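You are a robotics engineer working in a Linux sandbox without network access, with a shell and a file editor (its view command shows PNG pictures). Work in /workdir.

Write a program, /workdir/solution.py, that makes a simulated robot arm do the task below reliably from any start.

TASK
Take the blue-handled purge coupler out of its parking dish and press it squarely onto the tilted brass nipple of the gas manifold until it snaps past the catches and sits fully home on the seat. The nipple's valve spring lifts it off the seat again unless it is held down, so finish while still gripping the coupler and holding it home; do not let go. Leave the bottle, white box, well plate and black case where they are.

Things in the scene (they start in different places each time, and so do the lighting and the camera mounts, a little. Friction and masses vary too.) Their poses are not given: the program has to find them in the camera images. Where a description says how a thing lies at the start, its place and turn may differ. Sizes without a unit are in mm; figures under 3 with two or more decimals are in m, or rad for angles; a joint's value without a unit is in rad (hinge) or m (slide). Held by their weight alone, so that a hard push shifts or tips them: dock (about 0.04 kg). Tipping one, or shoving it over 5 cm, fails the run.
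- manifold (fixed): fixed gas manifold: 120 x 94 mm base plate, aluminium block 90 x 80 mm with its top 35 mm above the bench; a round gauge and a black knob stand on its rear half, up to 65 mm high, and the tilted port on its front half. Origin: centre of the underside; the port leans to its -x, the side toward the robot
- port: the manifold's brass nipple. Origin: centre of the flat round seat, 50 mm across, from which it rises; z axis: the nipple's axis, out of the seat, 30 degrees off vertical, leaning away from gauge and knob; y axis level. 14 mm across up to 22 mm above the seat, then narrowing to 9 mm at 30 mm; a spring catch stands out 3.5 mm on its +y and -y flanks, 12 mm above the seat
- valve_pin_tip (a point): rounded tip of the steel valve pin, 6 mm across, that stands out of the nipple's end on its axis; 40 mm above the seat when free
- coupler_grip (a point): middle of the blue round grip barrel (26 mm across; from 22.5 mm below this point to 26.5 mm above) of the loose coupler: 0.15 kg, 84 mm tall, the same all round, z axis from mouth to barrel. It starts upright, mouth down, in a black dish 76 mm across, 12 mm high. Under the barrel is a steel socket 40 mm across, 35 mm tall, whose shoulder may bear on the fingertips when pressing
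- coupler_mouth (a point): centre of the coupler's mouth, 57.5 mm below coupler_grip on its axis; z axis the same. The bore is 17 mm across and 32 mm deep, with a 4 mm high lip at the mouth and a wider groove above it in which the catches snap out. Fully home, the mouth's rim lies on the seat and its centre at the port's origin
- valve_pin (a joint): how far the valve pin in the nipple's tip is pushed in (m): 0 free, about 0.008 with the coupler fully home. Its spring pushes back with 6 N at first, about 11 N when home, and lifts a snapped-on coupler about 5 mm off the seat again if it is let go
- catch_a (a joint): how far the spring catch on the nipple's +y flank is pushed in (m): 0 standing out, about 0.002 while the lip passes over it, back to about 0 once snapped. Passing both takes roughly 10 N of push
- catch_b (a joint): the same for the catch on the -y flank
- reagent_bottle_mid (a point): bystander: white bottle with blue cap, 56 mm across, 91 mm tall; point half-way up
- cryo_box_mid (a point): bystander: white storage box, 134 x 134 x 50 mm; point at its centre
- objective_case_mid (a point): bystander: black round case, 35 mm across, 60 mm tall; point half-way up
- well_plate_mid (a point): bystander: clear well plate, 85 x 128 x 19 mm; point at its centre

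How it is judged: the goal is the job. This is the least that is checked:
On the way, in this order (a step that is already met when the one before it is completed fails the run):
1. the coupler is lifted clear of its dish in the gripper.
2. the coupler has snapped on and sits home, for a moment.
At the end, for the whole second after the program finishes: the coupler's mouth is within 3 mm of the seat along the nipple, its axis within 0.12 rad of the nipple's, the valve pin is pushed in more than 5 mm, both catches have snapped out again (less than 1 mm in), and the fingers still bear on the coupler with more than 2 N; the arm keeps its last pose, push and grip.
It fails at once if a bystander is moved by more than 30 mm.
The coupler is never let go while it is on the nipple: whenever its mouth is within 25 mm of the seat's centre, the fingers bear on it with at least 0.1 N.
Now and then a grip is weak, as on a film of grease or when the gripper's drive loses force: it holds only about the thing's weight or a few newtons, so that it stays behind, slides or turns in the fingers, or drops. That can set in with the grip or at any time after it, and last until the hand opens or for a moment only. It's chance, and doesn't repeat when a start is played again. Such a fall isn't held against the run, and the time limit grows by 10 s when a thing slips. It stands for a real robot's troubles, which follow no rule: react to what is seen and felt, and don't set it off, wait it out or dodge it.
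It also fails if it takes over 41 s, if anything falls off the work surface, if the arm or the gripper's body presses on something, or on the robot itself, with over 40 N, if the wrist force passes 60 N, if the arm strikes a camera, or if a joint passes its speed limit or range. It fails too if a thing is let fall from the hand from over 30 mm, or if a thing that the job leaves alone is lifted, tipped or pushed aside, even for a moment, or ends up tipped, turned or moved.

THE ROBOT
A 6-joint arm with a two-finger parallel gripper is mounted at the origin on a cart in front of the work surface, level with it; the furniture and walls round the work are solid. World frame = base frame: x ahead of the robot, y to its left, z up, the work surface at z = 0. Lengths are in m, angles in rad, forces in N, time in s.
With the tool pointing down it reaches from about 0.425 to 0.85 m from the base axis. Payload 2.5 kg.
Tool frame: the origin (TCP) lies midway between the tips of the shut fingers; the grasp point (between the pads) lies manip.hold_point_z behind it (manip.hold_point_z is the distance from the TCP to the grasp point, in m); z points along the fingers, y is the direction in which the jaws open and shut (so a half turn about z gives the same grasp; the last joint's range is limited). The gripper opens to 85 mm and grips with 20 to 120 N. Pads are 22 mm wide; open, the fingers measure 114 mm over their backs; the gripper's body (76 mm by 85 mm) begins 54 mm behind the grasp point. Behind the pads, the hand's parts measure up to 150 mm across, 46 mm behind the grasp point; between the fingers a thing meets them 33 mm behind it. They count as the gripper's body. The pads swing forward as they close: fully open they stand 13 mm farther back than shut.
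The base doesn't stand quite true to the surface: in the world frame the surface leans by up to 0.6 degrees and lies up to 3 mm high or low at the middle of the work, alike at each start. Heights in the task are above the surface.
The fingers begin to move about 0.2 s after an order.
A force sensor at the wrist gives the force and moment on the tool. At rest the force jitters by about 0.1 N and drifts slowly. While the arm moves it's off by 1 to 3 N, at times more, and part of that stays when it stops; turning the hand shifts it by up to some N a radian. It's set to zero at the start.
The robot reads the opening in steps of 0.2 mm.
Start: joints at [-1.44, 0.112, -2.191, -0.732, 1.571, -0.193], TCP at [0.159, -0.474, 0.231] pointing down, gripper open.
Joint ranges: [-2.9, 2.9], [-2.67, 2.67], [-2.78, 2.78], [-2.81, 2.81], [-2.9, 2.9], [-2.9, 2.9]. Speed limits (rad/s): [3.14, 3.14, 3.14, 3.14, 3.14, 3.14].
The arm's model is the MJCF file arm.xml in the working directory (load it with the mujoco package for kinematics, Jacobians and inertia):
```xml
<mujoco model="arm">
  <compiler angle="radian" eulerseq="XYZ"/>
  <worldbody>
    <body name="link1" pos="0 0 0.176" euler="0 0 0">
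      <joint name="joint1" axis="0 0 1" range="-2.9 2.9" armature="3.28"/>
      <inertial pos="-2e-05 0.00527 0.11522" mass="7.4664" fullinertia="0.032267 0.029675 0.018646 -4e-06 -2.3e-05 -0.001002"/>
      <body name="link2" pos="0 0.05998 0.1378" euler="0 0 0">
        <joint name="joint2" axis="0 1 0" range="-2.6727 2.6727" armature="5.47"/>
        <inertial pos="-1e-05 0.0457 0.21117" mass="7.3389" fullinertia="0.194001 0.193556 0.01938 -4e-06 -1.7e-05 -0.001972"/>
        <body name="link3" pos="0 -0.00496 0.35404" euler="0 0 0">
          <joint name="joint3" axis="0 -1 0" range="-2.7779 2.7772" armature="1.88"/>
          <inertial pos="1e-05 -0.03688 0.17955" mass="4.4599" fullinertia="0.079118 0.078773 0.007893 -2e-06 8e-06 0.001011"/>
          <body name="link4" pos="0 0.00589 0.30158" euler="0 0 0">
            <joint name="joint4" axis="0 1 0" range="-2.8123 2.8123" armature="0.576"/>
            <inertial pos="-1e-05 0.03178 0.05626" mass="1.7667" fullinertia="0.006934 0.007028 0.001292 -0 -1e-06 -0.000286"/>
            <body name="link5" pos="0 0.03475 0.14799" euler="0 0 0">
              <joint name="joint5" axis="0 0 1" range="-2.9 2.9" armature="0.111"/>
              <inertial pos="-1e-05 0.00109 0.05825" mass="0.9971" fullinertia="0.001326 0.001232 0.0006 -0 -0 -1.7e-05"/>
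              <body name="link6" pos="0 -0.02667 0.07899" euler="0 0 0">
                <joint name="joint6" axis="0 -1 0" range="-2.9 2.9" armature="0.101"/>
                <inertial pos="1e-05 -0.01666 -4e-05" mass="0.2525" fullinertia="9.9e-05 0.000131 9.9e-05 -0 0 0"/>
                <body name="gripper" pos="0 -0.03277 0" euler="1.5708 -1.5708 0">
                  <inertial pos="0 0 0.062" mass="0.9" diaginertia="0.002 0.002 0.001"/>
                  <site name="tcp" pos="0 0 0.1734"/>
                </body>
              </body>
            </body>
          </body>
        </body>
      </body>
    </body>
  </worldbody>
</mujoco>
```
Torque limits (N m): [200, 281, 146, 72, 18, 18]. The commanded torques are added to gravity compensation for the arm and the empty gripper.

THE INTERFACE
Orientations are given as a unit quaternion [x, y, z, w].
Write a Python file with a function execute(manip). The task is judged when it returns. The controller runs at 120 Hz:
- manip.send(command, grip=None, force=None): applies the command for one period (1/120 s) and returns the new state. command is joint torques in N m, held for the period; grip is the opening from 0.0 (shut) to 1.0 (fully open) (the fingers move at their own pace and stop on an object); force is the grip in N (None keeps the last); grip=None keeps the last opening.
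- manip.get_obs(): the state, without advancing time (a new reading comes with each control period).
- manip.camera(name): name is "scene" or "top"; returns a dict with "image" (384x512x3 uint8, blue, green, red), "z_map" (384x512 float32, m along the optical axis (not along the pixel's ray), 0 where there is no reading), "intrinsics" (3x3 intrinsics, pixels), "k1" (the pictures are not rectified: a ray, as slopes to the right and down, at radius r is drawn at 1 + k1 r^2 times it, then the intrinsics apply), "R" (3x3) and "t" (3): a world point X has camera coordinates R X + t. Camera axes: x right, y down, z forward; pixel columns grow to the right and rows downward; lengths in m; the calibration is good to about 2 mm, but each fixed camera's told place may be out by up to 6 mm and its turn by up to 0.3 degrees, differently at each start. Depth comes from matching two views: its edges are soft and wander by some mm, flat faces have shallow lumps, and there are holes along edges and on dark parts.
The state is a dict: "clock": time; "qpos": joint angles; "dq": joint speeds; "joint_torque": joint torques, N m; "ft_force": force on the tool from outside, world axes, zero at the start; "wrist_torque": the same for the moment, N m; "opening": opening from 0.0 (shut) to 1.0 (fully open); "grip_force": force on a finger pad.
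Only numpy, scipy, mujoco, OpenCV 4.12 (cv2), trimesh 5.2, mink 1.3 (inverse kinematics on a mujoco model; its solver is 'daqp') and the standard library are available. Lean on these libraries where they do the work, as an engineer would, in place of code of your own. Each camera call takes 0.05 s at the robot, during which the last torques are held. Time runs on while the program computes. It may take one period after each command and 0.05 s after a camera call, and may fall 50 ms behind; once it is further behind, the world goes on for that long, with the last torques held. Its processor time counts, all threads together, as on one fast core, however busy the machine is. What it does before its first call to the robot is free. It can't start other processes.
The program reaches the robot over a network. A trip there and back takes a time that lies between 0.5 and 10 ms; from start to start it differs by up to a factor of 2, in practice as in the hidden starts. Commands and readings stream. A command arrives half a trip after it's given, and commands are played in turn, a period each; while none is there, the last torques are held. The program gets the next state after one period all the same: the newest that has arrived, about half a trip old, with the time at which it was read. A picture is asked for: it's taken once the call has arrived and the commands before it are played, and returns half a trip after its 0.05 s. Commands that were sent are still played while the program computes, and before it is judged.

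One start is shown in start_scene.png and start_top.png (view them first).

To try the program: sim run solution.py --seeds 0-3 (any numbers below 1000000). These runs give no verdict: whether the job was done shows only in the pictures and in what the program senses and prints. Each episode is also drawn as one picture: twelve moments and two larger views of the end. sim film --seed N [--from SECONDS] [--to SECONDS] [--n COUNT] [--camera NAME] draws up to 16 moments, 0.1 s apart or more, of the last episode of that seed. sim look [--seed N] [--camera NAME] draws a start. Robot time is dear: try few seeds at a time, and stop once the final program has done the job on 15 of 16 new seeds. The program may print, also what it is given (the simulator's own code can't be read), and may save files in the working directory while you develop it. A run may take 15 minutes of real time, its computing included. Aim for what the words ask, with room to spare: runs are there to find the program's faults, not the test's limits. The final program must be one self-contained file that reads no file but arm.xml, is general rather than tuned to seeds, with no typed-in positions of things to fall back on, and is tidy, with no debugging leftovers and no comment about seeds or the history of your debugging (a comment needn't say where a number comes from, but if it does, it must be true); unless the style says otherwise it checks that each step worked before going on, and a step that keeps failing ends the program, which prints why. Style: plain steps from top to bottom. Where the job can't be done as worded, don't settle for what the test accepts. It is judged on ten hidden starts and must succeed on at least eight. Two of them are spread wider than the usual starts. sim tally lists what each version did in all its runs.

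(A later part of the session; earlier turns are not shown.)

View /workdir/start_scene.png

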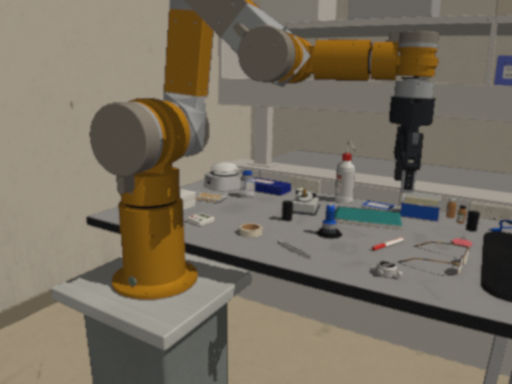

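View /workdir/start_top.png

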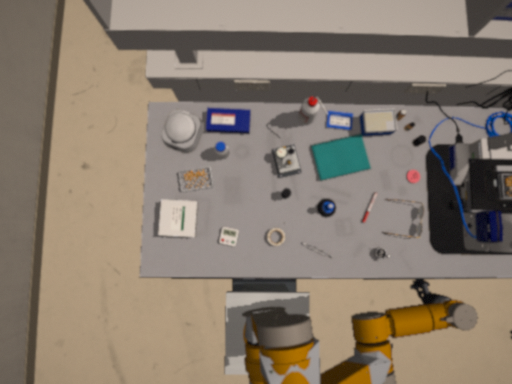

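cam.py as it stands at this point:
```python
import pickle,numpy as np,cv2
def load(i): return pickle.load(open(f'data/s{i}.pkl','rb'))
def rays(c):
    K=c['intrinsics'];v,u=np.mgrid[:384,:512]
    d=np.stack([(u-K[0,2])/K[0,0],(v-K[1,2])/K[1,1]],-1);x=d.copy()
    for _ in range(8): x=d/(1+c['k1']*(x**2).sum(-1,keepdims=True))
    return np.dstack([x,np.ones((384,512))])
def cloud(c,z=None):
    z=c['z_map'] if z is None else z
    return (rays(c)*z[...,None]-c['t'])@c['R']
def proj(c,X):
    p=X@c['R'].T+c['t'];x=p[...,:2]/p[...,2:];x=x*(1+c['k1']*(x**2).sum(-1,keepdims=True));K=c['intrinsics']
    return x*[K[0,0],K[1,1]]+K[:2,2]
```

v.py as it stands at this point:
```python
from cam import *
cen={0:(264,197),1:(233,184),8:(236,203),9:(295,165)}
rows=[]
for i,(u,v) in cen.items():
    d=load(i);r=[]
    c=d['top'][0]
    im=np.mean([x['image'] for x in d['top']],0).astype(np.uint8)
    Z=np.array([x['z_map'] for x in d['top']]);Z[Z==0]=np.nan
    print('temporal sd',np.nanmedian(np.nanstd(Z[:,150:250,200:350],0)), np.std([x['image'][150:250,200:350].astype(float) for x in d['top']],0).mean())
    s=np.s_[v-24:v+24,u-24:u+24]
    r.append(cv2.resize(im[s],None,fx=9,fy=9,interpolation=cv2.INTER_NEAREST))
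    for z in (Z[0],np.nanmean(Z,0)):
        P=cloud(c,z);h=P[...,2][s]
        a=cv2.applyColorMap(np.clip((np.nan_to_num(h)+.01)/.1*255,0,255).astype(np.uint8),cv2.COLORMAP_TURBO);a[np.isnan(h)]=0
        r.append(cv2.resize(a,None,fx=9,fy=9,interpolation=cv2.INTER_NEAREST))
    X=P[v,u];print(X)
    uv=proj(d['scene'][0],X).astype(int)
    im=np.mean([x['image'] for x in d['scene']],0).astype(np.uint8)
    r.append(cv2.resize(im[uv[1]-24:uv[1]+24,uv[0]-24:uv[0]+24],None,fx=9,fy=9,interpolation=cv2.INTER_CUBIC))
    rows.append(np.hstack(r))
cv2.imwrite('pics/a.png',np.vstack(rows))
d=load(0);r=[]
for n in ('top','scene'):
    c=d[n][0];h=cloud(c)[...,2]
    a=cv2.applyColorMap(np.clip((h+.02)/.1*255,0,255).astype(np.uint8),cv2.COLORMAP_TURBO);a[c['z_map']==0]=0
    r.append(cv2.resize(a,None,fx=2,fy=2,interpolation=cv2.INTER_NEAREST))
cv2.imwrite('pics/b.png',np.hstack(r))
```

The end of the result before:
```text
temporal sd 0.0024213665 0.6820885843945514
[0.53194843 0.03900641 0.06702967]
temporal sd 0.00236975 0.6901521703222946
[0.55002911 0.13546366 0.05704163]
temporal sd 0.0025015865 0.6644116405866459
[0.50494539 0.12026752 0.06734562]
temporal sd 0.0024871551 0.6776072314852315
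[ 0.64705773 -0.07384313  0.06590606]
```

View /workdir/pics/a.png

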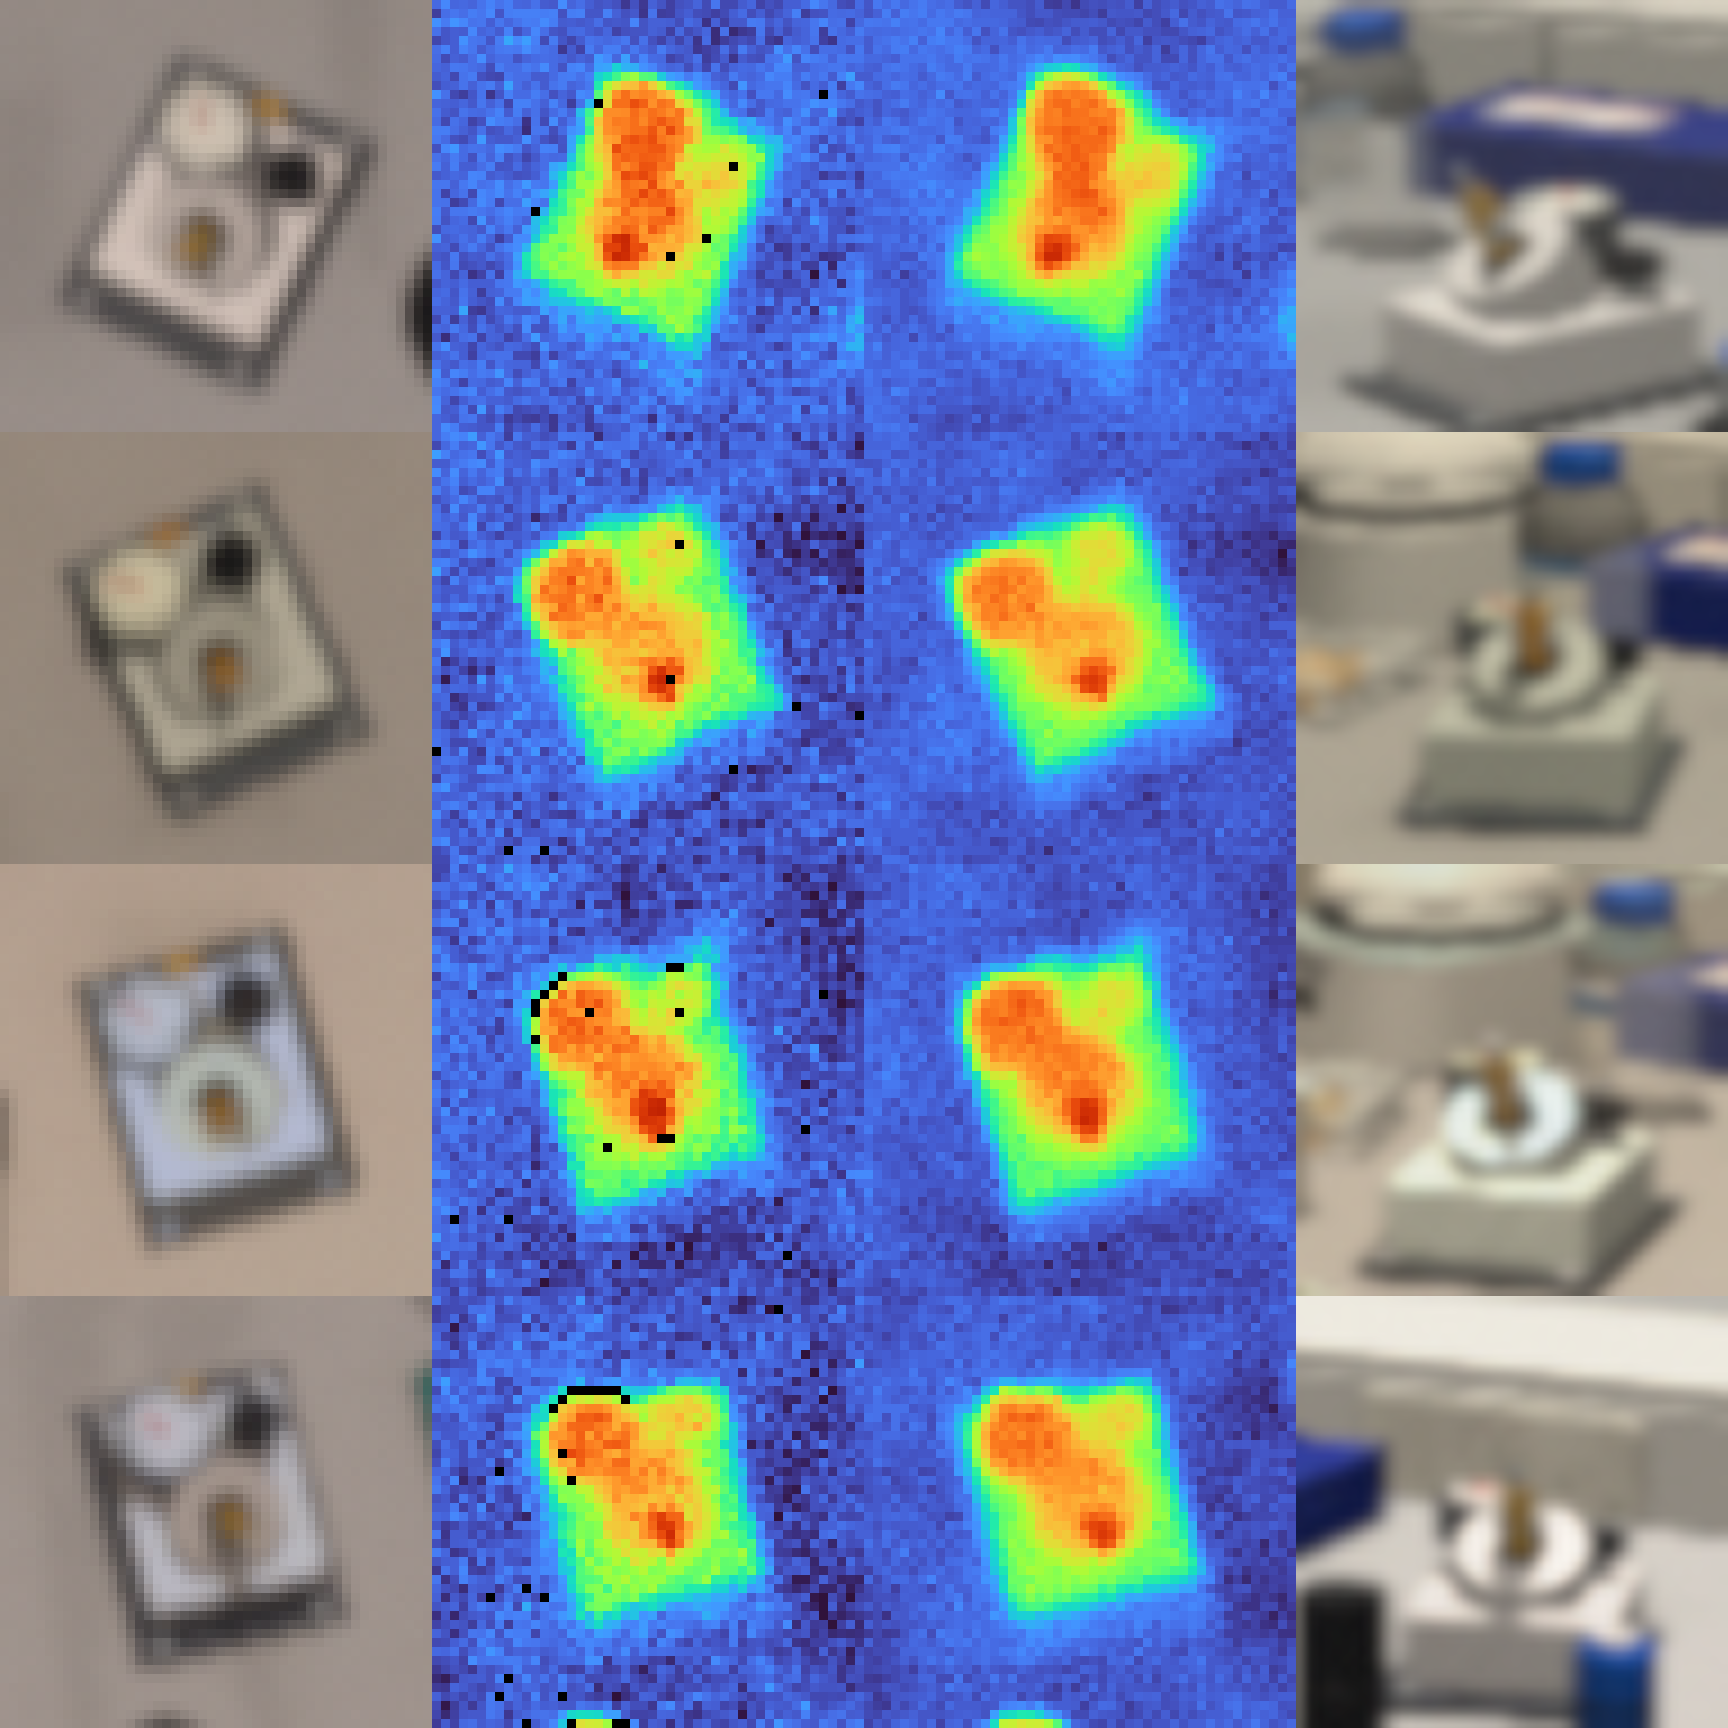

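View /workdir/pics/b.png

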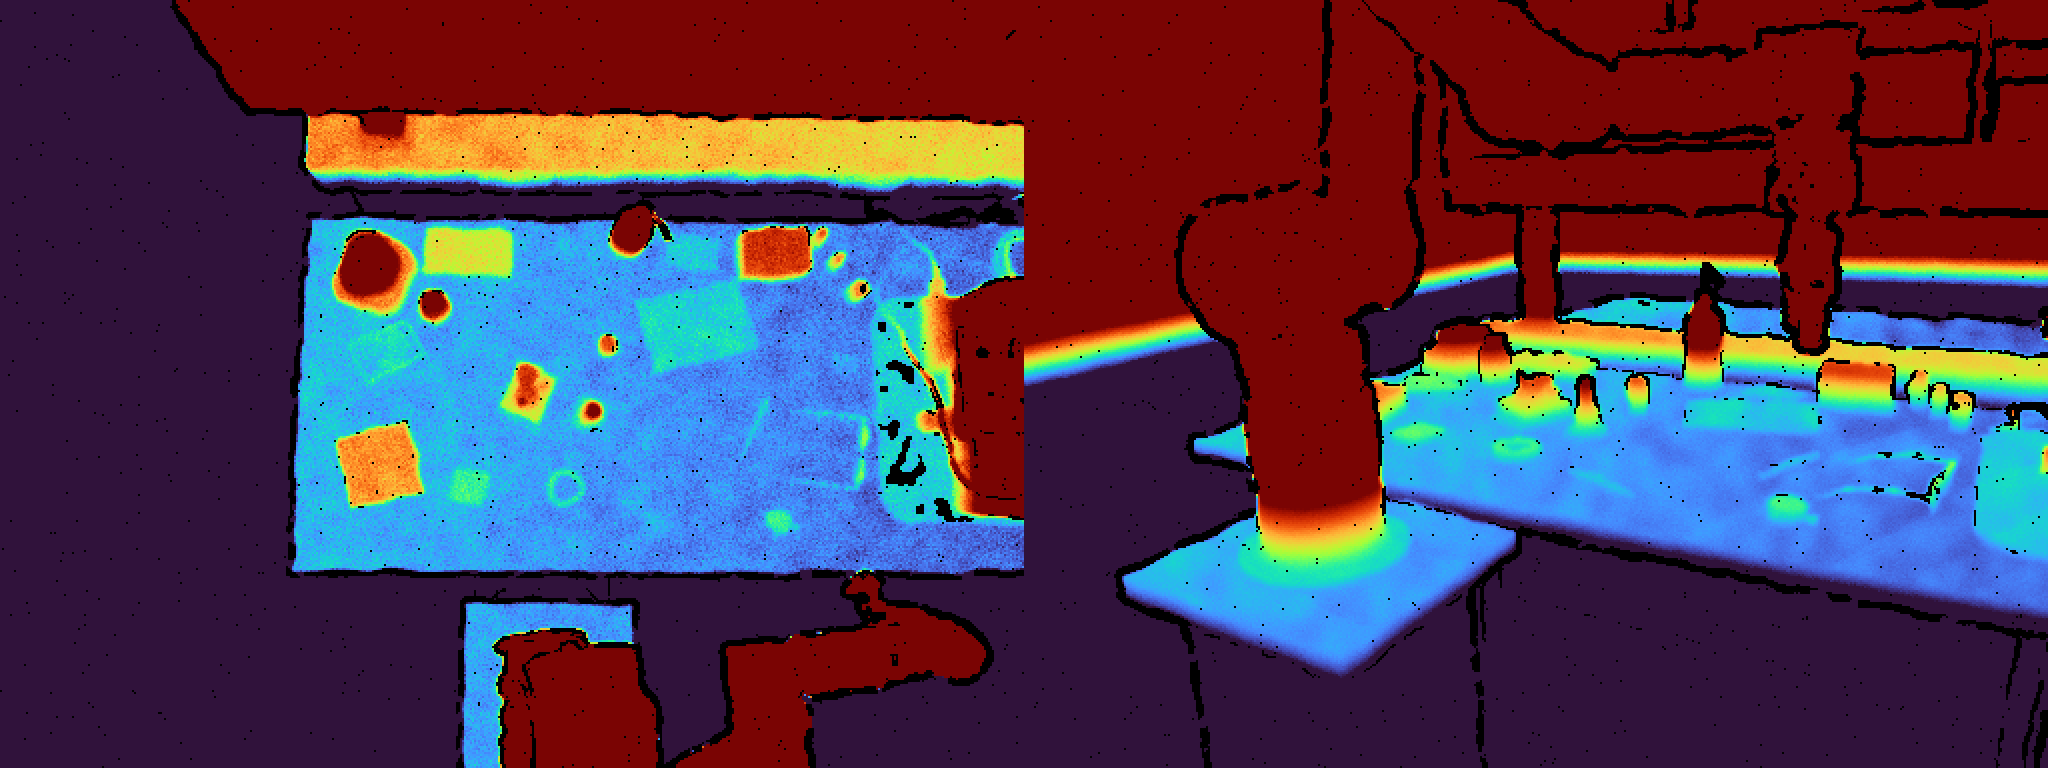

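```bash
cd /workdir; cat > tmpl.py <<'E'
from cam import *
import warnings; warnings.simplefilter('ignore')
from scipy import ndimage as ni, optimize as op
def prep(i,n='top'):
    d=load(i);c=dict(d[n][0]);Z=np.array([x['z_map'] for x in d[n]]);Z[Z==0]=np.nan
    c['z_map']=np.nanmean(Z,0);c['image']=np.mean([x['image'] for x in d[n]],0)
    P=cloud(c);m=(P[...,0]>.3)&(P[...,0]<.8)&(abs(P[...,1])<.45)&(abs(P[...,2])<.02)
    Q=P[m];A=np.c_[Q[:,:2],np.ones(len(Q))];k=np.ones(len(Q),bool)
    for t in (.008,.005,.004,.003,.003):
        pl=np.linalg.lstsq(A[k],Q[k,2],rcond=None)[0];k=abs(A@pl-Q[:,2])<t
    return c,P,pl
def samp(c,im,X):
    uv=proj(c,X).astype(np.float32);return cv2.remap(im.astype(np.float32),uv[...,0],uv[...,1],cv2.INTER_CUBIC)
if __name__=='__main__':
  T=[];H=[];C=[];PT=[];CP=[];poses=[]
  for i in range(12):
    c,P,pl=prep(i);h=P[...,2]-P[...,:2]@pl[:2]-pl[2]
    pls=prep(i,'scene')[2]
    m=(h>.02)&(P[...,0]>.35)&(P[...,0]<.8)&(abs(P[...,1])<.4)
    L,n=ni.label(m)
    for l in range(1,n+1):
        k=L==l
        if k.sum()<30: continue
        (cx,cy),(a,b),an=cv2.minAreaRect(P[k][:,:2].astype(np.float32))
        b_,g_,r_=c['image'][k].T
        if 450<k.sum()<800 and max(a,b)<.11 and h[k].max()<.1: M=(cx,cy,(an+45)%90-45,a,b);Mk=k
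        if 50<k.sum()<200 and h[k].max()>.07 and cy<0.1 and (b_>1.5*r_).mean()>.2: Cp=(cx,cy)
    def grid(p,u,v,z):
        cs,sn=np.cos(p[2]),np.sin(p[2]);x=p[0]+cs*u-sn*v;y=p[1]+sn*u+cs*v
        return np.stack([x,y,z+pl[0]*x+pl[1]*y+pl[2]],-1)
    g=c['image'].mean(-1)
    def edge(p):
        s=np.linspace(-1,1,30);e=.0025;t=0
        for z,a,b,sg in ((.035,.045,.04,1),(.005,.06,.047,-1)):
          for sd in (1,-1):
            for u0,v0,u1,v1 in ((sd*(a-e)+0*s,s*b*.9,sd*(a+e)+0*s,s*b*.9),(s*a*.9,sd*(b-e)+0*s,s*a*.9,sd*(b+e)+0*s)):
                f=lambda u,v: ni.map_coordinates(g,proj(c,grid(p,u,v,z)).T[::-1],order=1)
                t+=sg*(f(u0,v0)-f(u1,v1)).mean()
        return -t
    p0=np.array([M[0],M[1],np.radians(M[2])])
    p=op.minimize(edge,p0,method='Nelder-Mead',options=dict(initial_simplex=p0+np.vstack([np.zeros(3),np.diag([.003,.003,.05])]),xatol=1e-5)).x
    poses.append((p,Cp))
    print(i,np.round(pl,4),np.round(pls,4),'z',round(pl@[.55,0,1],4),round(pls@[.55,0,1],4),np.round(p,4),np.round(p-p0,4),np.round(Cp,3))
    u,v=np.mgrid[.075:-.075:600j,.075:-.075:600j]
    T.append([samp(c,c['image'],grid(p,u,v,z)) for z in (.035,.06)])
    Rm=np.array([[np.cos(p[2]),-np.sin(p[2])],[np.sin(p[2]),np.cos(p[2])]])
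    q=np.c_[(P[...,:2].reshape(-1,2)-p[:2])@Rm,h.ravel()];PT.append(q[(abs(q[:,:2])<.075).all(1)])
    q=np.c_[(P[...,:2].reshape(-1,2)-Cp),h.ravel()];CP.append(q[(abs(q[:,:2])<.05).all(1)])
    C.append(cv2.resize(samp(c,c['image'],grid([*Cp,0],u*.7,v*.7,.012)),(300,300)))
    cs=prep(i,'scene')[0];uv=proj(cs,np.array([*Cp,.04])).astype(int)
    H.append(cv2.resize(cs['image'][uv[1]-20:uv[1]+20,uv[0]-20:uv[0]+20],(300,300),interpolation=cv2.INTER_CUBIC))
  pickle.dump(poses,open('data/poses.pkl','wb'))
  T=np.mean(T,0);PT=np.vstack(PT)
  s=np.zeros((600,600,3));
  for x,y,z in PT[abs(PT[:,1])<.005]: cv2.circle(s,(int(300+x*4000),int(500-z*4000)),1,(255,255,255))
  for k in range(-7,8): cv2.line(s,(300+k*40,0),(300+k*40,600),(0,90,0));cv2.line(s,(0,220+k*40),(600,220+k*40),(0,90,0))
  for t in T:
    for k in range(-7,8):
      for j in range(-7,8): cv2.circle(t,(300+k*40,300+j*40),1 if k and j else 2,(0,0,255),-1)
  cv2.imwrite('pics/a.png',np.vstack([np.hstack([T[0]*1.3,T[1]*1.3,s]),np.hstack(C[:6]),np.hstack(H[:6])]))
E
python3 tmpl.py
```

View /workdir/pics/a.png

```text
0 [0.0014 0.01   0.0004] [-0.0007  0.0155  0.0027] z 0.0012 0.0023 [ 0.5405  0.0398 -0.449 ] [-0.0065  0.0011 -0.0611] [ 0.504 -0.078]
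1 [ 0.0015  0.0136 -0.0021] [ 0.0051  0.0124 -0.004 ] z -0.0013 -0.0012 [0.5592 0.1414 0.395 ] [-0.004  -0.0011  0.0165] [ 0.469 -0.282]
2 [ 0.0043  0.0125 -0.0023] [ 0.0068  0.016  -0.0041] z 0.0001 -0.0004 [ 0.5311  0.1221 -0.3707] [-0.0041 -0.0016 -0.0706] [ 0.491 -0.173]
3 [ 0.0023  0.0058 -0.0023] [ 0.0103  0.0083 -0.0051] z -0.001 0.0006 [0.6068 0.0503 0.0627] [-0.0066  0.0003 -0.0459] [ 0.491 -0.186]
4 [-0.0009  0.01   -0.0054] [ 0.0035  0.009  -0.0001] z -0.006 0.0018 [ 0.6546 -0.0119 -0.39  ] [-0.0073  0.0027 -0.0361] [ 0.469 -0.305]
5 [ 0.0028  0.0103 -0.0081] [ 0.0027  0.0106 -0.0024] z -0.0065 -0.0009 [ 0.6319  0.0959 -0.2002] [-0.0061 -0.002  -0.0394] [ 0.502 -0.288]
6 [ 0.0043  0.0081 -0.0029] [0.004  0.0081 0.002 ] z -0.0005 0.0042 [ 0.5099  0.1272 -0.1106] [-0.0058 -0.0024  0.0213] [ 0.513 -0.198]
7 [ 0.0081  0.0105 -0.002 ] [ 0.0013  0.0128 -0.0038] z 0.0025 -0.0031 [ 0.5155  0.2142 -0.2512] [-0.0024 -0.0015 -0.0192] [ 0.5   -0.249]
8 [ 0.0014  0.01   -0.0025] [ 0.0081  0.0066 -0.0009] z -0.0017 0.0035 [0.5138 0.126  0.253 ] [-0.0045 -0.0016 -0.0433] [ 0.422 -0.281]
9 [ 0.0059  0.0095 -0.0029] [ 0.0081  0.0129 -0.0002] z 0.0004 0.0042 [ 0.6637 -0.0737  0.2389] [-0.0066 -0.0002  0.0202] [ 0.435 -0.202]
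10 [ 0.0029  0.0144 -0.0018] [0.0064 0.0103 0.0024] z -0.0002 0.006 [ 0.6043 -0.0798 -0.3334] [-0.0065  0.0003  0.0052] [ 0.394 -0.255]
11 [-0.0003  0.009  -0.004 ] [ 0.0034  0.0127 -0.0057] z -0.0041 -0.0038 [ 0.4855  0.0508 -0.4292] [-0.0058 -0.0002 -0.0231] [ 0.474 -0.249]
[ WARN:0@4.101] global loadsave.cpp:1063 imwrite_ Unsupported depth image for selected encoder is fallbacked to CV_8U.
```

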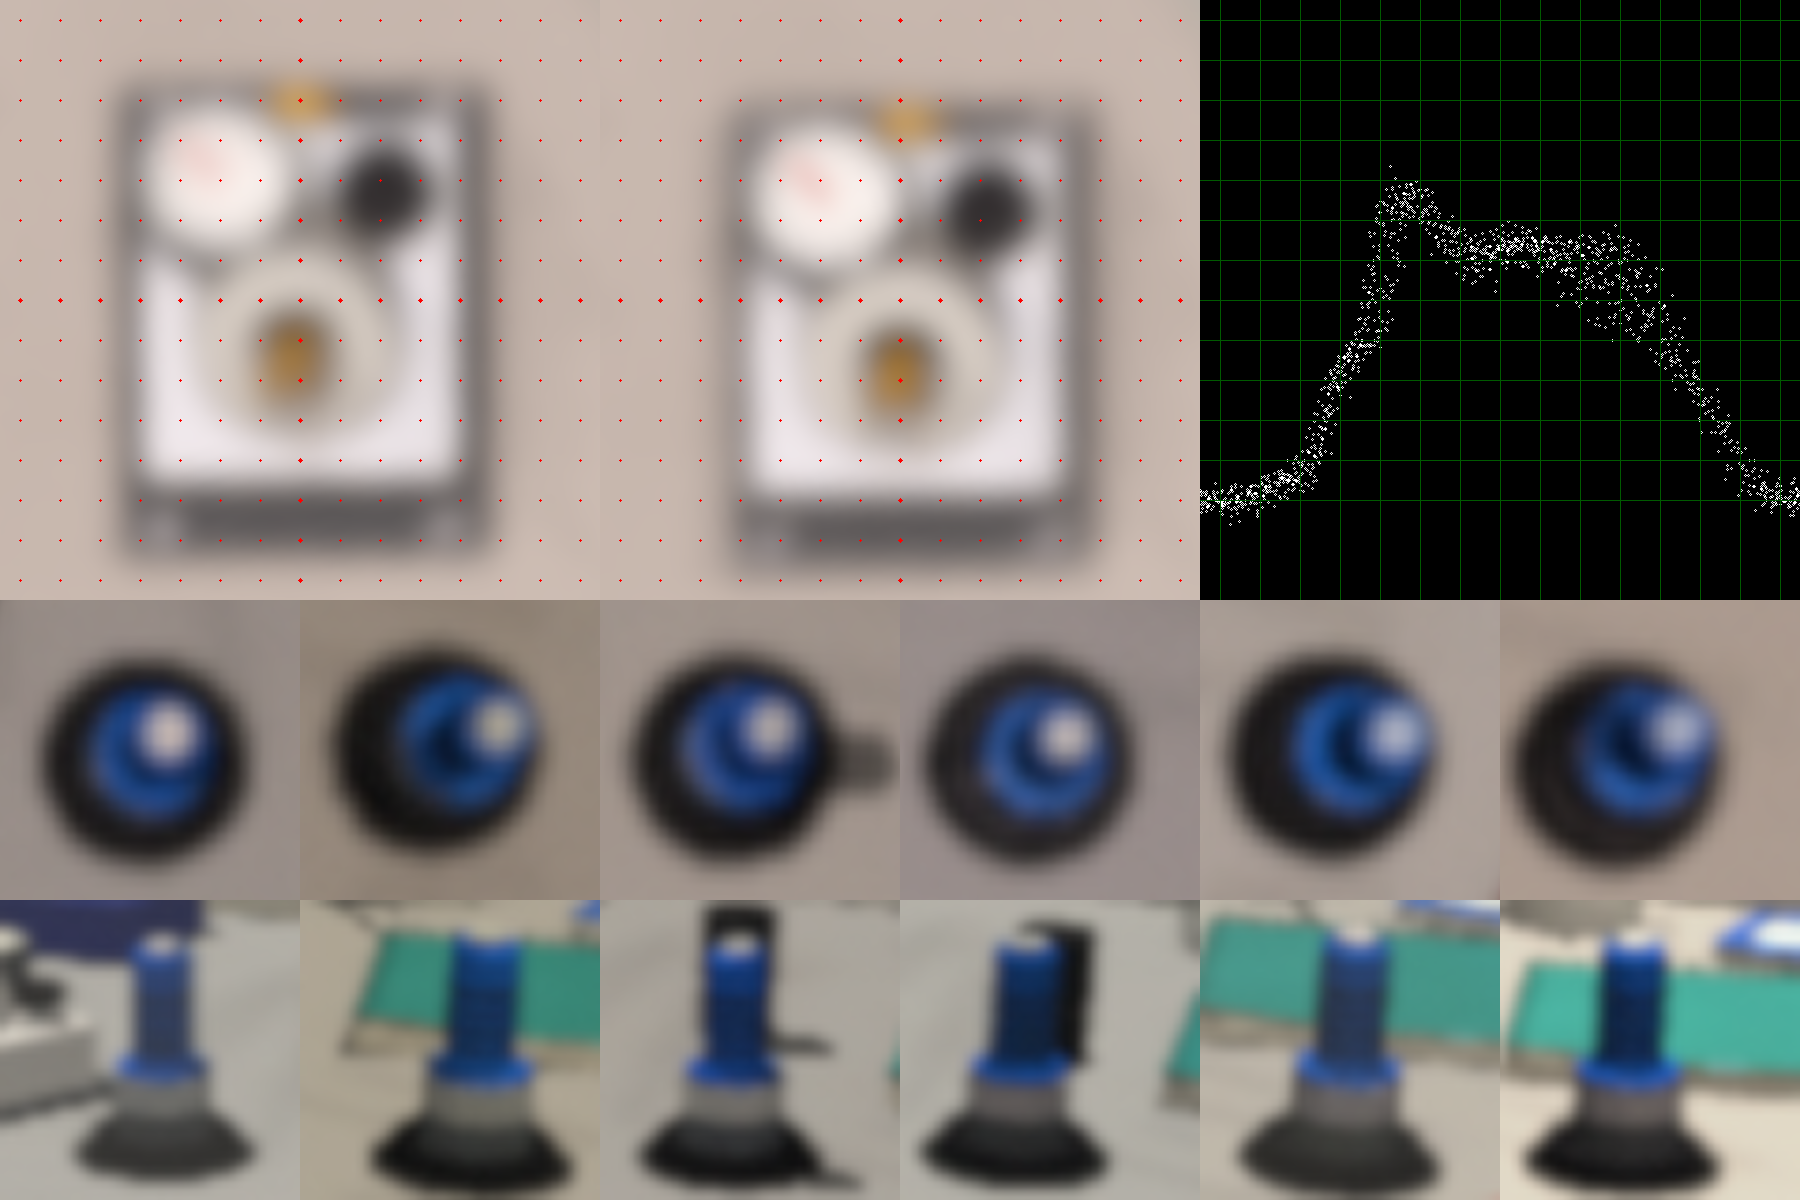

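```bash
cd /workdir; cat > fit.py <<'E'
from tmpl import *
from scipy.special import ndtr
from scipy.spatial.transform import Rotation as Rot
AN=np.linspace(0,2*np.pi,20,endpoint=False)
def ring(r,z,x=0,y=0): return np.c_[x+r*np.cos(AN),y+r*np.sin(AN),z+0*AN]
def rect(a,b,z): return np.array([[a,b,z],[-a,b,z],[-a,-b,z],[a,-b,z]])
RP=Rot.from_euler('y',-30,degrees=True).as_matrix()
V=np.vstack
def mani(g,scene=False):
    sx,sz,gx,gy,gr,gz,kx,ky,kr,kz,pt=g
    port=lambda *r: V([ring(*a) for a in r])@RP.T+[sx,0,sz]
    P=[V([rect(.06,.047,0),rect(.06,.047,pt)]),V([ring(.005,.02,.049),ring(.005,.026,.049)]),V([rect(.045,.04,pt),rect(.045,.04,.035)])]
    if scene: P.append(np.array([[-.045,y,z] for y in (-.04,.04) for z in (pt,.035)]))
    b=port((.025,0));b0=b.copy();t=(b[:,2]-.035)/RP[2,2];b0=b-np.maximum(t,0)[:,None]*RP[:,2]
    P+=[rect(.045,.04,.035),V([ring(gr,gz-.012,gx,gy),ring(gr,gz,gx,gy)]),ring(gr,gz,gx,gy),V([ring(kr,.038,kx,ky),ring(kr,kz,kx,ky)]),V([b,b0]),b,port((.007,0),(.007,.022),(.0045,.03)),port((.003,.031),(.003,.039))]
    return P
def render(c,parts,pix,blur):
    W=[];left=np.ones(len(pix))
    for X in parts[::-1]:
        uv=proj(c,X);H=uv[cv2.convexHull(uv.astype(np.float32),returnPoints=False)[:,0]]
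        e=np.roll(H,-1,0)-H;n=np.c_[e[:,1],-e[:,0]];n/=np.linalg.norm(n,axis=1,keepdims=True)+1e-12
        a=ndtr(-(pix@n.T-(H*n).sum(1)).max(1)/blur);W.append(a*left);left=left*(1-a)
    return np.array(W+[left]).T
def place(parts,p,pl):
    R=Rot.from_rotvec([pl[1],-pl[0],0]).as_matrix()@Rot.from_euler('z',p[2]).as_matrix()
    o=np.array([p[0],p[1],pl@[p[0],p[1],1]+(p[3] if len(p)>3 else 0)]);return [X@R.T+o for X in parts]
def window(c,parts,grow):
    m=np.zeros((384,512),np.uint8)
    for X in parts: cv2.fillConvexPoly(m,cv2.convexHull(np.round(proj(c,X)).astype(np.int32)),1)
    v,u=np.nonzero(ni.binary_dilation(m,iterations=grow) if grow>0 else m);return np.c_[u,v]
def resid(c,parts,pix,blur,full=False):
    W=render(c,parts,pix,blur);I=c['image'][pix[:,1],pix[:,0]]
    M=W@np.linalg.solve(W.T@W+1e-3*np.eye(W.shape[1]),W.T@I)
    return M if full else (M-I).ravel()
if __name__=='__main__':
    poses=pickle.load(open('data/poses.pkl','rb'))
    g=np.array([-.008,.052,.027,.021,.017,.065,.024,-.021,.011,.052,.005]);blur=.9
    D=[]
    for i in range(12):
        for n in ('top','scene'):
            c,P,pl=prep(i,n);D.append([c,pl,np.r_[poses[i][0],0],n=='scene',None])
    def pose(d,x):
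        if not d[3]: return np.r_[x,0]
        return np.r_[d[5][:2]+x[0]*np.array([.52,-.85]),d[5][2],x[1]]
    for it in range(4):
        for k,d in enumerate(D):
            c,pl,p,sc,_=d[:5]
            if sc:
                d[5:]=[D[k-1][2]]
                if it==0:
                    pix=window(c,place(mani(g,1),d[5],pl),1)
                    x0=min(([a,b] for a in np.arange(-.018,.019,.004) for b in np.arange(-.008,.009,.004)),key=lambda x:(resid(c,place(mani(g,1),pose(d,x),pl),pix,1.2)**2).sum());p=pose(d,x0)
                else: x0=[(p[:2]-d[5][:2])@[.52,-.85],p[3]]
            else: x0=p[:3]
            pix=window(c,place(mani(g,sc),p,pl),0 if sc else 3);d[4]=pix
            r=op.least_squares(lambda x:resid(c,place(mani(g,sc),pose(d,x),pl),pix,blur),x0,x_scale=.001 if sc else [.001,.001,.02],loss='soft_l1',f_scale=8)
            d[2]=pose(d,r.x)
            if it==3: print(k//2,sc,np.round(r.x,4),np.round(d[2][:3]-poses[k//2][0],4),r.fun.std().round(1))
        r=op.least_squares(lambda x:np.concatenate([resid(d[0],place(mani(x[:-1],d[3]),d[2],d[1]),d[4],x[-1]) for d in D]),np.r_[g,blur],x_scale=[.001]*11+[.1],loss='soft_l1',f_scale=8,max_nfev=6)
        g,blur=r.x[:-1],r.x[-1];print(np.round(r.x,4))
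    o=[]
    for d in D[:12]:
        im=d[0]['image'].copy();pix=d[4];im[pix[:,1],pix[:,0]]=resid(d[0],place(mani(g,d[3]),d[2],d[1]),pix,blur,1)
        u,v=pix.mean(0).astype(int);s=np.s_[v-25:v+25,u-25:u+25]
        o.append(cv2.resize(np.vstack([d[0]['image'][s],im[s]]),None,fx=6,fy=6,interpolation=cv2.INTER_CUBIC))
    cv2.imwrite('pics/a.png',np.clip(np.vstack([np.hstack(o[::2]),np.hstack(o[1::2])]),0,255).astype(np.uint8))
E
time OMP_NUM_THREADS=1 python3 fit.py
```

View /workdir/pics/a.png

```text
[-0.0122  0.0534  0.0253  0.0172  0.0208  0.0635  0.0251 -0.0215  0.0117
  0.0539  0.0068  1.1418]
[-0.0136  0.054   0.0251  0.0172  0.0211  0.064   0.0247 -0.0212  0.012
  0.0544  0.0066  1.1512]
[-0.0142  0.0543  0.0249  0.0172  0.0212  0.0642  0.0244 -0.0212  0.0122
  0.0549  0.0066  1.1565]
0 False [ 0.5398  0.0406 -0.4404] [-0.0007  0.0008  0.0086] 9.2
0 True [ 0.0035 -0.0026] [ 0.0011 -0.0022  0.0086] 11.9
1 False [0.5582 0.1419 0.4025] [-0.0011  0.0004  0.0075] 8.8
1 True [0.0094 0.0011] [ 0.0038 -0.0076  0.0075] 11.4
2 False [ 0.5294  0.1224 -0.3566] [-0.0017  0.0003  0.0141] 19.0
2 True [-0.0068 -0.0016] [-0.0052  0.0061  0.0141] 14.2
3 False [0.6062 0.0507 0.0733] [-0.0006  0.0004  0.0106] 8.0
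3 True [-0.0075 -0.0012] [-0.0045  0.0068  0.0106] 15.0
4 False [ 0.6544 -0.0118 -0.3888] [-0.0002  0.0001  0.0013] 7.2
4 True [-0.0023 -0.0026] [-0.0014  0.0021  0.0013] 12.8
5 False [ 0.6315  0.0964 -0.1985] [-0.0004  0.0006  0.0017] 7.4
5 True [-0.0033 -0.0009] [-0.0021  0.0034  0.0017] 21.3
6 False [ 0.5098  0.1274 -0.1109] [-0.0002  0.0002 -0.0003] 5.9
6 True [-0.0054  0.0005] [-0.003   0.0048 -0.0003] 11.0
7 False [ 0.5152  0.2144 -0.2447] [-0.0002  0.0002  0.0065] 7.8
7 True [-0.0013 -0.0016] [-0.0009  0.0013  0.0065] 12.8
8 False [0.5135 0.1263 0.2581] [-0.0004  0.0003  0.0052] 7.8
8 True [ 0.0002 -0.0003] [-0.0002  0.0001  0.0052] 10.9
9 False [ 0.6629 -0.0731  0.2422] [-0.0008  0.0006  0.0033] 11.7
9 True [-0.0034 -0.0024] [-0.0026  0.0035  0.0033] 26.7
10 False [ 0.6036 -0.0787 -0.3191] [-0.0008  0.0011  0.0143] 9.6
10 True [ 0.0027 -0.0015] [ 0.0006 -0.0012  0.0143] 8.7
11 False [ 0.4835  0.05   -0.3976] [-0.0021 -0.0008  0.0315] 17.5
11 True [-0.0005 -0.0001] [-0.0023 -0.0004  0.0315] 11.5
[-0.0145  0.0544  0.0248  0.0172  0.0212  0.0643  0.0242 -0.0211  0.0122
  0.0553  0.0066  1.1619]

real	0m20.287s
user	0m19.988s
sys	0m0.288s
```

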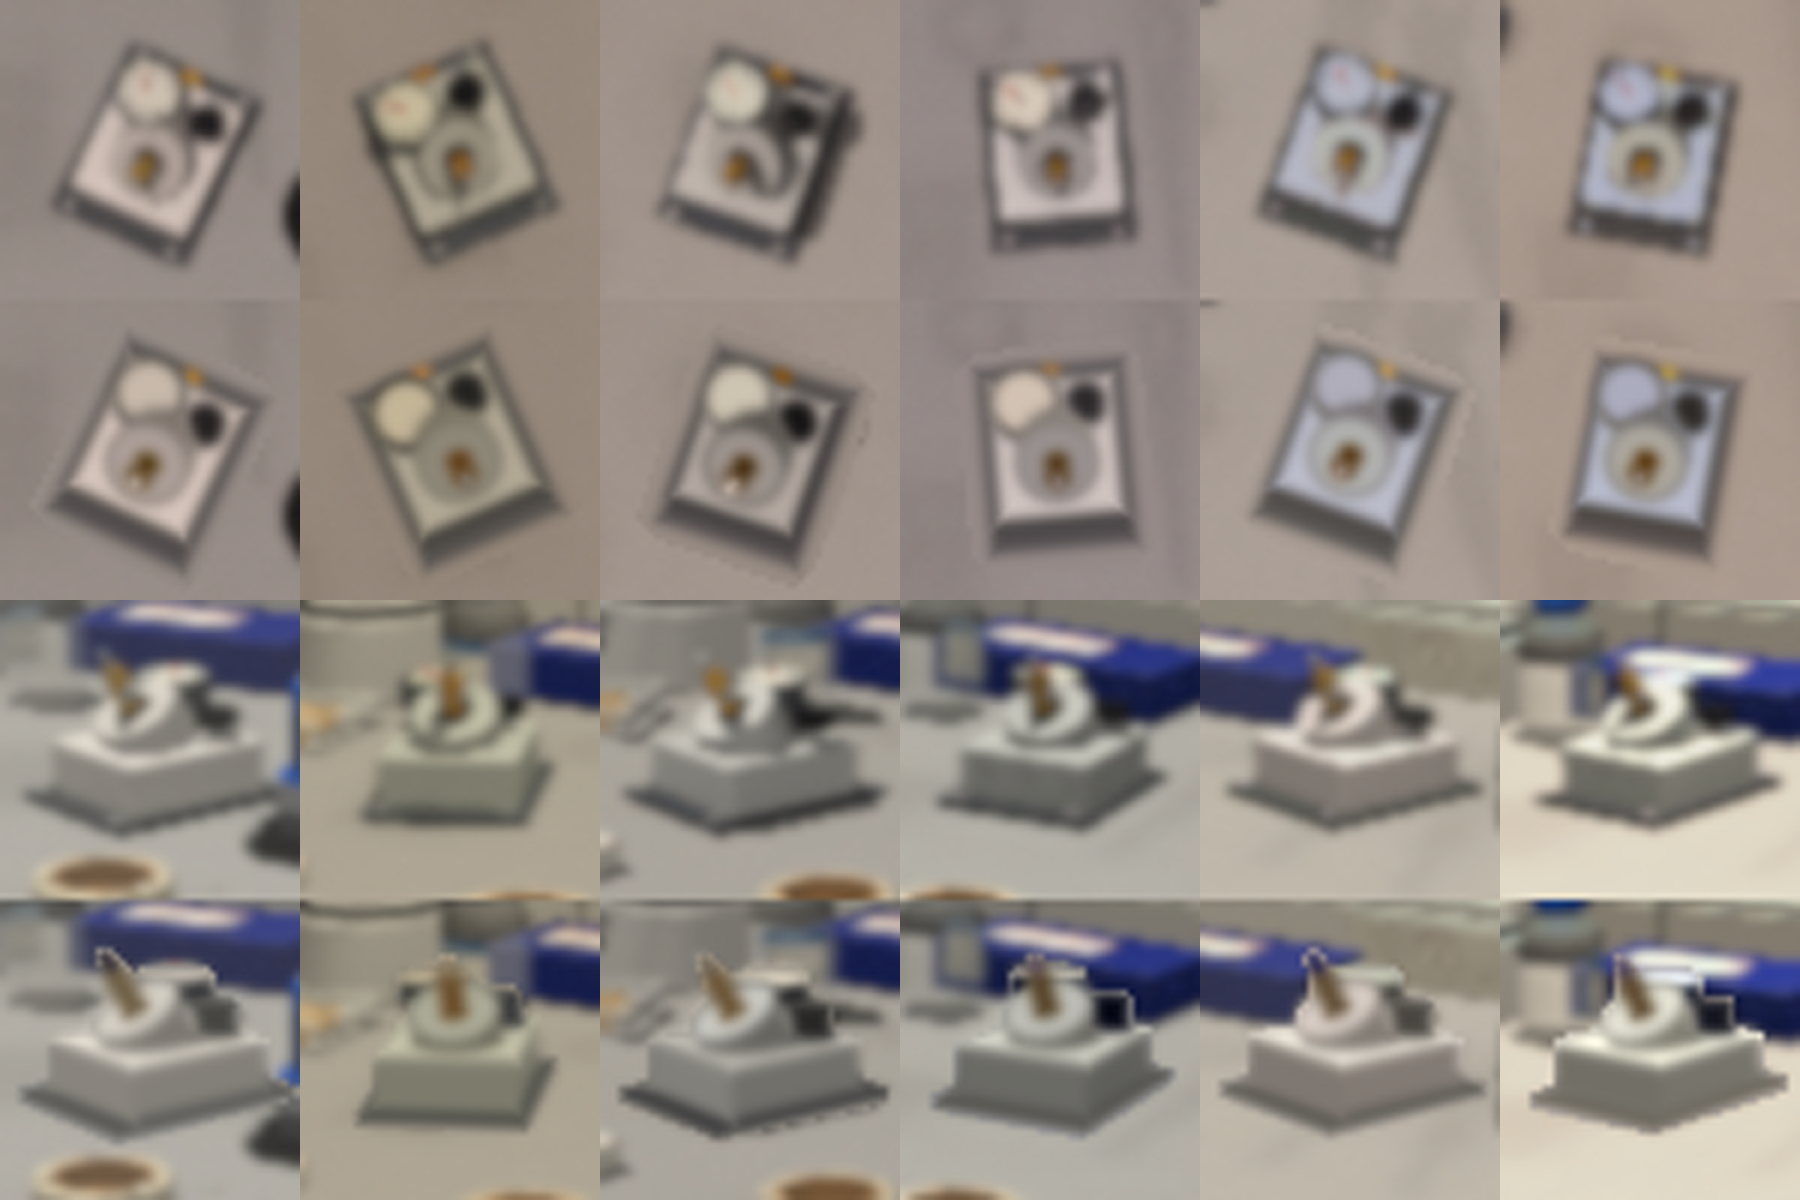

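```bash
cd /workdir; cat > exp1.py <<'E'
import numpy as np, pickle, mujoco, cv2, time
from scipy import ndimage as ni
from scipy.spatial.transform import Rotation as Rot
exec(open('cam.py').read())
DT=1/120
class Arm:
    def __init__(s,manip):
        s.manip=manip;s.m=mujoco.MjModel.from_xml_path('arm.xml');s.m.opt.gravity[:]=0;s.d=mujoco.MjData(s.m)
        s.J=np.zeros((6,6));s.M=np.zeros((6,6));s.log=[];s.I=np.zeros(6);s.tag=''
        s.read(manip.get_obs());s.pd=s.p.copy();s.Rd=s.R.copy();s.grip=1.;s.force=40;s.vd=np.zeros(6)
    def read(s,o):
        s.o=o;d=s.d;d.qpos[:]=o['qpos'];d.qvel[:]=o['dq'];mujoco.mj_forward(s.m,d)
        mujoco.mj_jacSite(s.m,d,s.J[:3],s.J[3:],0);mujoco.mj_fullM(s.m,s.M,d.qM) if hasattr(d,'qM') else mujoco.mj_fullM(s.m,d,s.M)
        s.p=d.site_xpos[0].copy();s.R=d.site_xmat[0].reshape(3,3).copy()
    def step(s,v=np.zeros(6),a=np.zeros(6)):
        e=np.r_[s.pd-s.p,Rot.from_matrix(s.Rd@s.R.T).as_rotvec()]
        eq,vq,aq=np.linalg.solve(s.J,np.c_[e,v,a]).T
        w=22
        s.I+=s.M@eq*w*w*4*DT
        tau=s.M@(aq+w*w*eq+1.6*w*(vq-s.o['dq']))+s.d.qfrc_bias+s.I
        o=s.manip.send(tau,s.grip,s.force)
        s.log.append(dict(o,tau=tau,e=e,eq=eq,vq=vq,aq=aq,p=s.p,R=s.R,tag=s.tag,cmd=s.grip,I=s.I.copy()));s.read(o)
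    def wait(s,T):
        for _ in range(int(T/DT)): s.step()
    def move(s,p,R,T,stop=None):
        p0,R0=s.pd.copy(),s.Rd.copy();D=np.r_[p-p0,Rot.from_matrix(R@R0.T).as_rotvec()];n=int(T/DT)
        for u in np.arange(1,n+1)/n:
            k=u**3*(10-15*u+6*u*u);s.pd=p0+k*D[:3];s.Rd=Rot.from_rotvec(k*D[3:]).as_matrix()@R0
            s.step(D*30*u*u*(1-u)**2/T,D*60*u*(1-u)*(1-2*u)/T/T)
            if stop and stop(): return True
def down(yaw): return Rot.from_euler('z',yaw).as_matrix()@np.diag([1.,-1,-1])
def execute(manip):
    A=Arm(manip);pics={}
    print(A.p,A.R)
    def snap(k):
        pics[k]=dict(o=A.o,p=A.p,R=A.R,top=[],scene=[])
        for n in ('top','top','scene'): pics[k][n].append(manip.camera(n));A.wait(.05)
    snap('start');c=pics['start']['top'][0];P=cloud(c);b,g,r=c['image'].astype(float).transpose(2,0,1)
    m=(P[...,2]>.05)&(P[...,2]<.1)&(P[...,0]>.35)&(P[...,0]<.56)&(P[...,1]<-.03)&(P[...,1]>-.4)&(c['z_map']>0)
    L,n=ni.label(m);l=max(range(1,n+1),key=lambda l:(b>1.5*r)[L==l].sum());C=P[L==l].mean(0);print(C)
    y0=np.arctan2(A.R[1,0],A.R[0,0]);y1=np.pi/2+np.pi*np.round((y0-np.pi/2)/np.pi);y2=y1+np.pi/2*np.sign(y0-y1)
    at=lambda z:np.r_[C[:2],z]
    A.tag='go';A.move(at(.13),down(y2),1.8);A.wait(.4);snap('hover')
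    def close(tag):
        A.tag=tag
        for g in np.linspace(.65,.25,200): A.grip=g;A.step()
        A.grip=0;A.wait(.5)
    A.grip=.65
    A.tag='down';A.move(at(.052),down(y2),1);A.wait(.4)
    close('c1');snap('c1');A.tag='open';A.grip=.65;A.wait(.6)
    A.tag='rot';A.move(at(.052),down(y1),1.2);A.wait(.3);close('c2');snap('c2');A.tag='open';A.grip=.65;A.wait(.6)
    A.tag='up';A.move(at(.13),down(y1),.8);A.move(at(.13)+[-.1,-.2,.05],down(y1),1.2);A.wait(.3);snap('after')
    A.move(at(.13),down(y1),1.2);A.move(at(.052),down(y1),.8);A.tag='near';A.grip=.36;A.wait(.7)
    f0=A.o['ft_force'];A.tag='touch';A.move(at(.025),down(y1),2.5,lambda:A.o['ft_force'][2]-f0[2]>4);print('touch',A.p);A.wait(.3)
    A.tag='c3';A.force=80;A.grip=0;A.wait(.6);A.tag='lift';A.move(at(.15),down(y1),1);A.wait(.5);snap('lift')
    R=Rot.from_euler('y',-30,degrees=True).as_matrix()@down(y1)
    A.tag='tilt';A.move(np.array([.5,0,.19]),R,2);A.wait(.5);snap('tilt');print(A.o['qpos'])
    A.tag='slow';A.move(A.pd+.03*R[:,2],R,2);A.wait(.5);A.move(A.pd-.03*R[:,2],R,1);A.wait(.5)
    pickle.dump((A.log,pics),open('data/e%06d.pkl'%int(abs(c['t'][0])*1e6),'wb'))
E
python3 -c "
import mujoco;print(mujoco.__version__,mujoco.mj_fullM.__doc__)"; sim run exp1.py --seeds 1
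```

```text
3.10.0 mj_fullM(m: mujoco._structs.MjModel, d: mujoco._structs.MjData, dst: typing.Annotated[numpy.typing.NDArray[numpy.float64], "[m, n]", "flags.writeable", "flags.c_contiguous"]) -> None

Convert sparse inertia matrix into full (i.e. dense) matrix.

seed 1: stopped at 0.00 s: the program stopped with an error, or used up its computing time (0.0 s)
  peaks (forces smoothed over 0.04 s; joint_speed as a share of its limit): {'wrist_N': 0.0, 'joint_speed': 0.0}
  printed:
    Traceback (most recent call last):
      File "/workdir/exp1.py", line 33, in execute
        A=Arm(manip);pics={}
      File "/workdir/exp1.py", line 10, in __init__
        s.read(manip.get_obs());s.pd=s.p.copy();s.Rd=s.R.copy();s.grip=1.;s.force=40;s.vd=np.zeros(6)
        ~~~~~~^^^^^^^^^^^^^^^^^
      File "/workdir/exp1.py", line 13, in read
        mujoco.mj_jacSite(s.m,d,s.J[:3],s.J[3:],0);mujoco.mj_fullM(s.m,s.M,d.qM) if hasattr(d,'qM') else mujoco.mj_fullM(s.m,d,s.M)
                                                   ~~~~~~~~~~~~~~~^^^^^^^^^^^^^^
    TypeError: mj_fullM(): incompatible function arguments. The following argument types are supported:
        1. (m: mujoco._structs.MjModel, d: mujoco._structs.MjData, dst: typing.Annotated[numpy.typing.NDArray[numpy.float64], "[m, n]", "flags.writeable", "flags.c_contiguous"]) -> None
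    
    Invoked with: <mujoco._structs.MjModel object at 0x7f47b856a7b0>, array([[0., 0., 0., 0., 0., 0.],
           [0., 0., 0., 0., 0., 0.],
           [0., 0., 0., 0., 0., 0.],
           [0., 0., 0., 0., 0., 0.],
           [0., 0., 0., 0., 0., 0.],
           [0., 0., 0., 0., 0., 0.]]), array([ 4.30701466e+00,  7.18594645e+00, -2.26072423e-01,  2.89344635e+00,
           -5.79332909e-01, -9.69006556e-02,  7.07576652e-01, -2.83140705e-01,
            2.61059401e-01,  1.23143680e-02,  1.27447157e-01,  1.25354426e-06,
           -2.70349171e-06,  2.92933430e-06,  5.81019373e-02,  1.02131000e-01,
            4.55944857e-07, -2.52809003e-08,  1.75124433e-07,  8.81633360e-08,
           -1.12580406e-03])
1 run
```

```bash
cd /workdir; sed -i "s/mujoco.mj_fullM(s.m,s.M,d.qM) if hasattr(d,'qM') else //" exp1.py; sim run exp1.py --seeds 1; ls data pics; python3 -c "import matplotlib"
```

```text
seed 1: ran (29.5 s, 0.18 s of it while the program computed)
  peaks (forces smoothed over 0.04 s; joint_speed as a share of its limit): {'wrist_N': 5.37, 'joint_speed': 0.78}
  printed:
    [ 0.15850013 -0.46926741  0.22457843] [[ 0.31820265 -0.94802018 -0.00219546]
     [-0.94787655 -0.3181934   0.01682258]
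     [-0.01664673 -0.00327197 -0.99985608]]
    [ 0.46679826 -0.2764104   0.07061996]
    touch [ 0.46690208 -0.27644203  0.03609347]
    [-0.25185824  0.73999154 -2.62058029 -2.29982149  1.69579518  1.35193197]
seed 1 drawn, picture: /workdir/pics/film_16_1.png
1 run
data:
e034349.pkl
poses.pkl
s0.pkl
s1.pkl
s10.pkl
s11.pkl
s2.pkl
s3.pkl
s4.pkl
s5.pkl
s6.pkl
s7.pkl
s8.pkl
s9.pkl

pics:
S.png
T.png
a.png
b.png
film_16_1.png
look_1.png
Traceback (most recent call last):
  File "<string>", line 1, in <module>
    import matplotlib
ModuleNotFoundError: No module named 'matplotlib'
```

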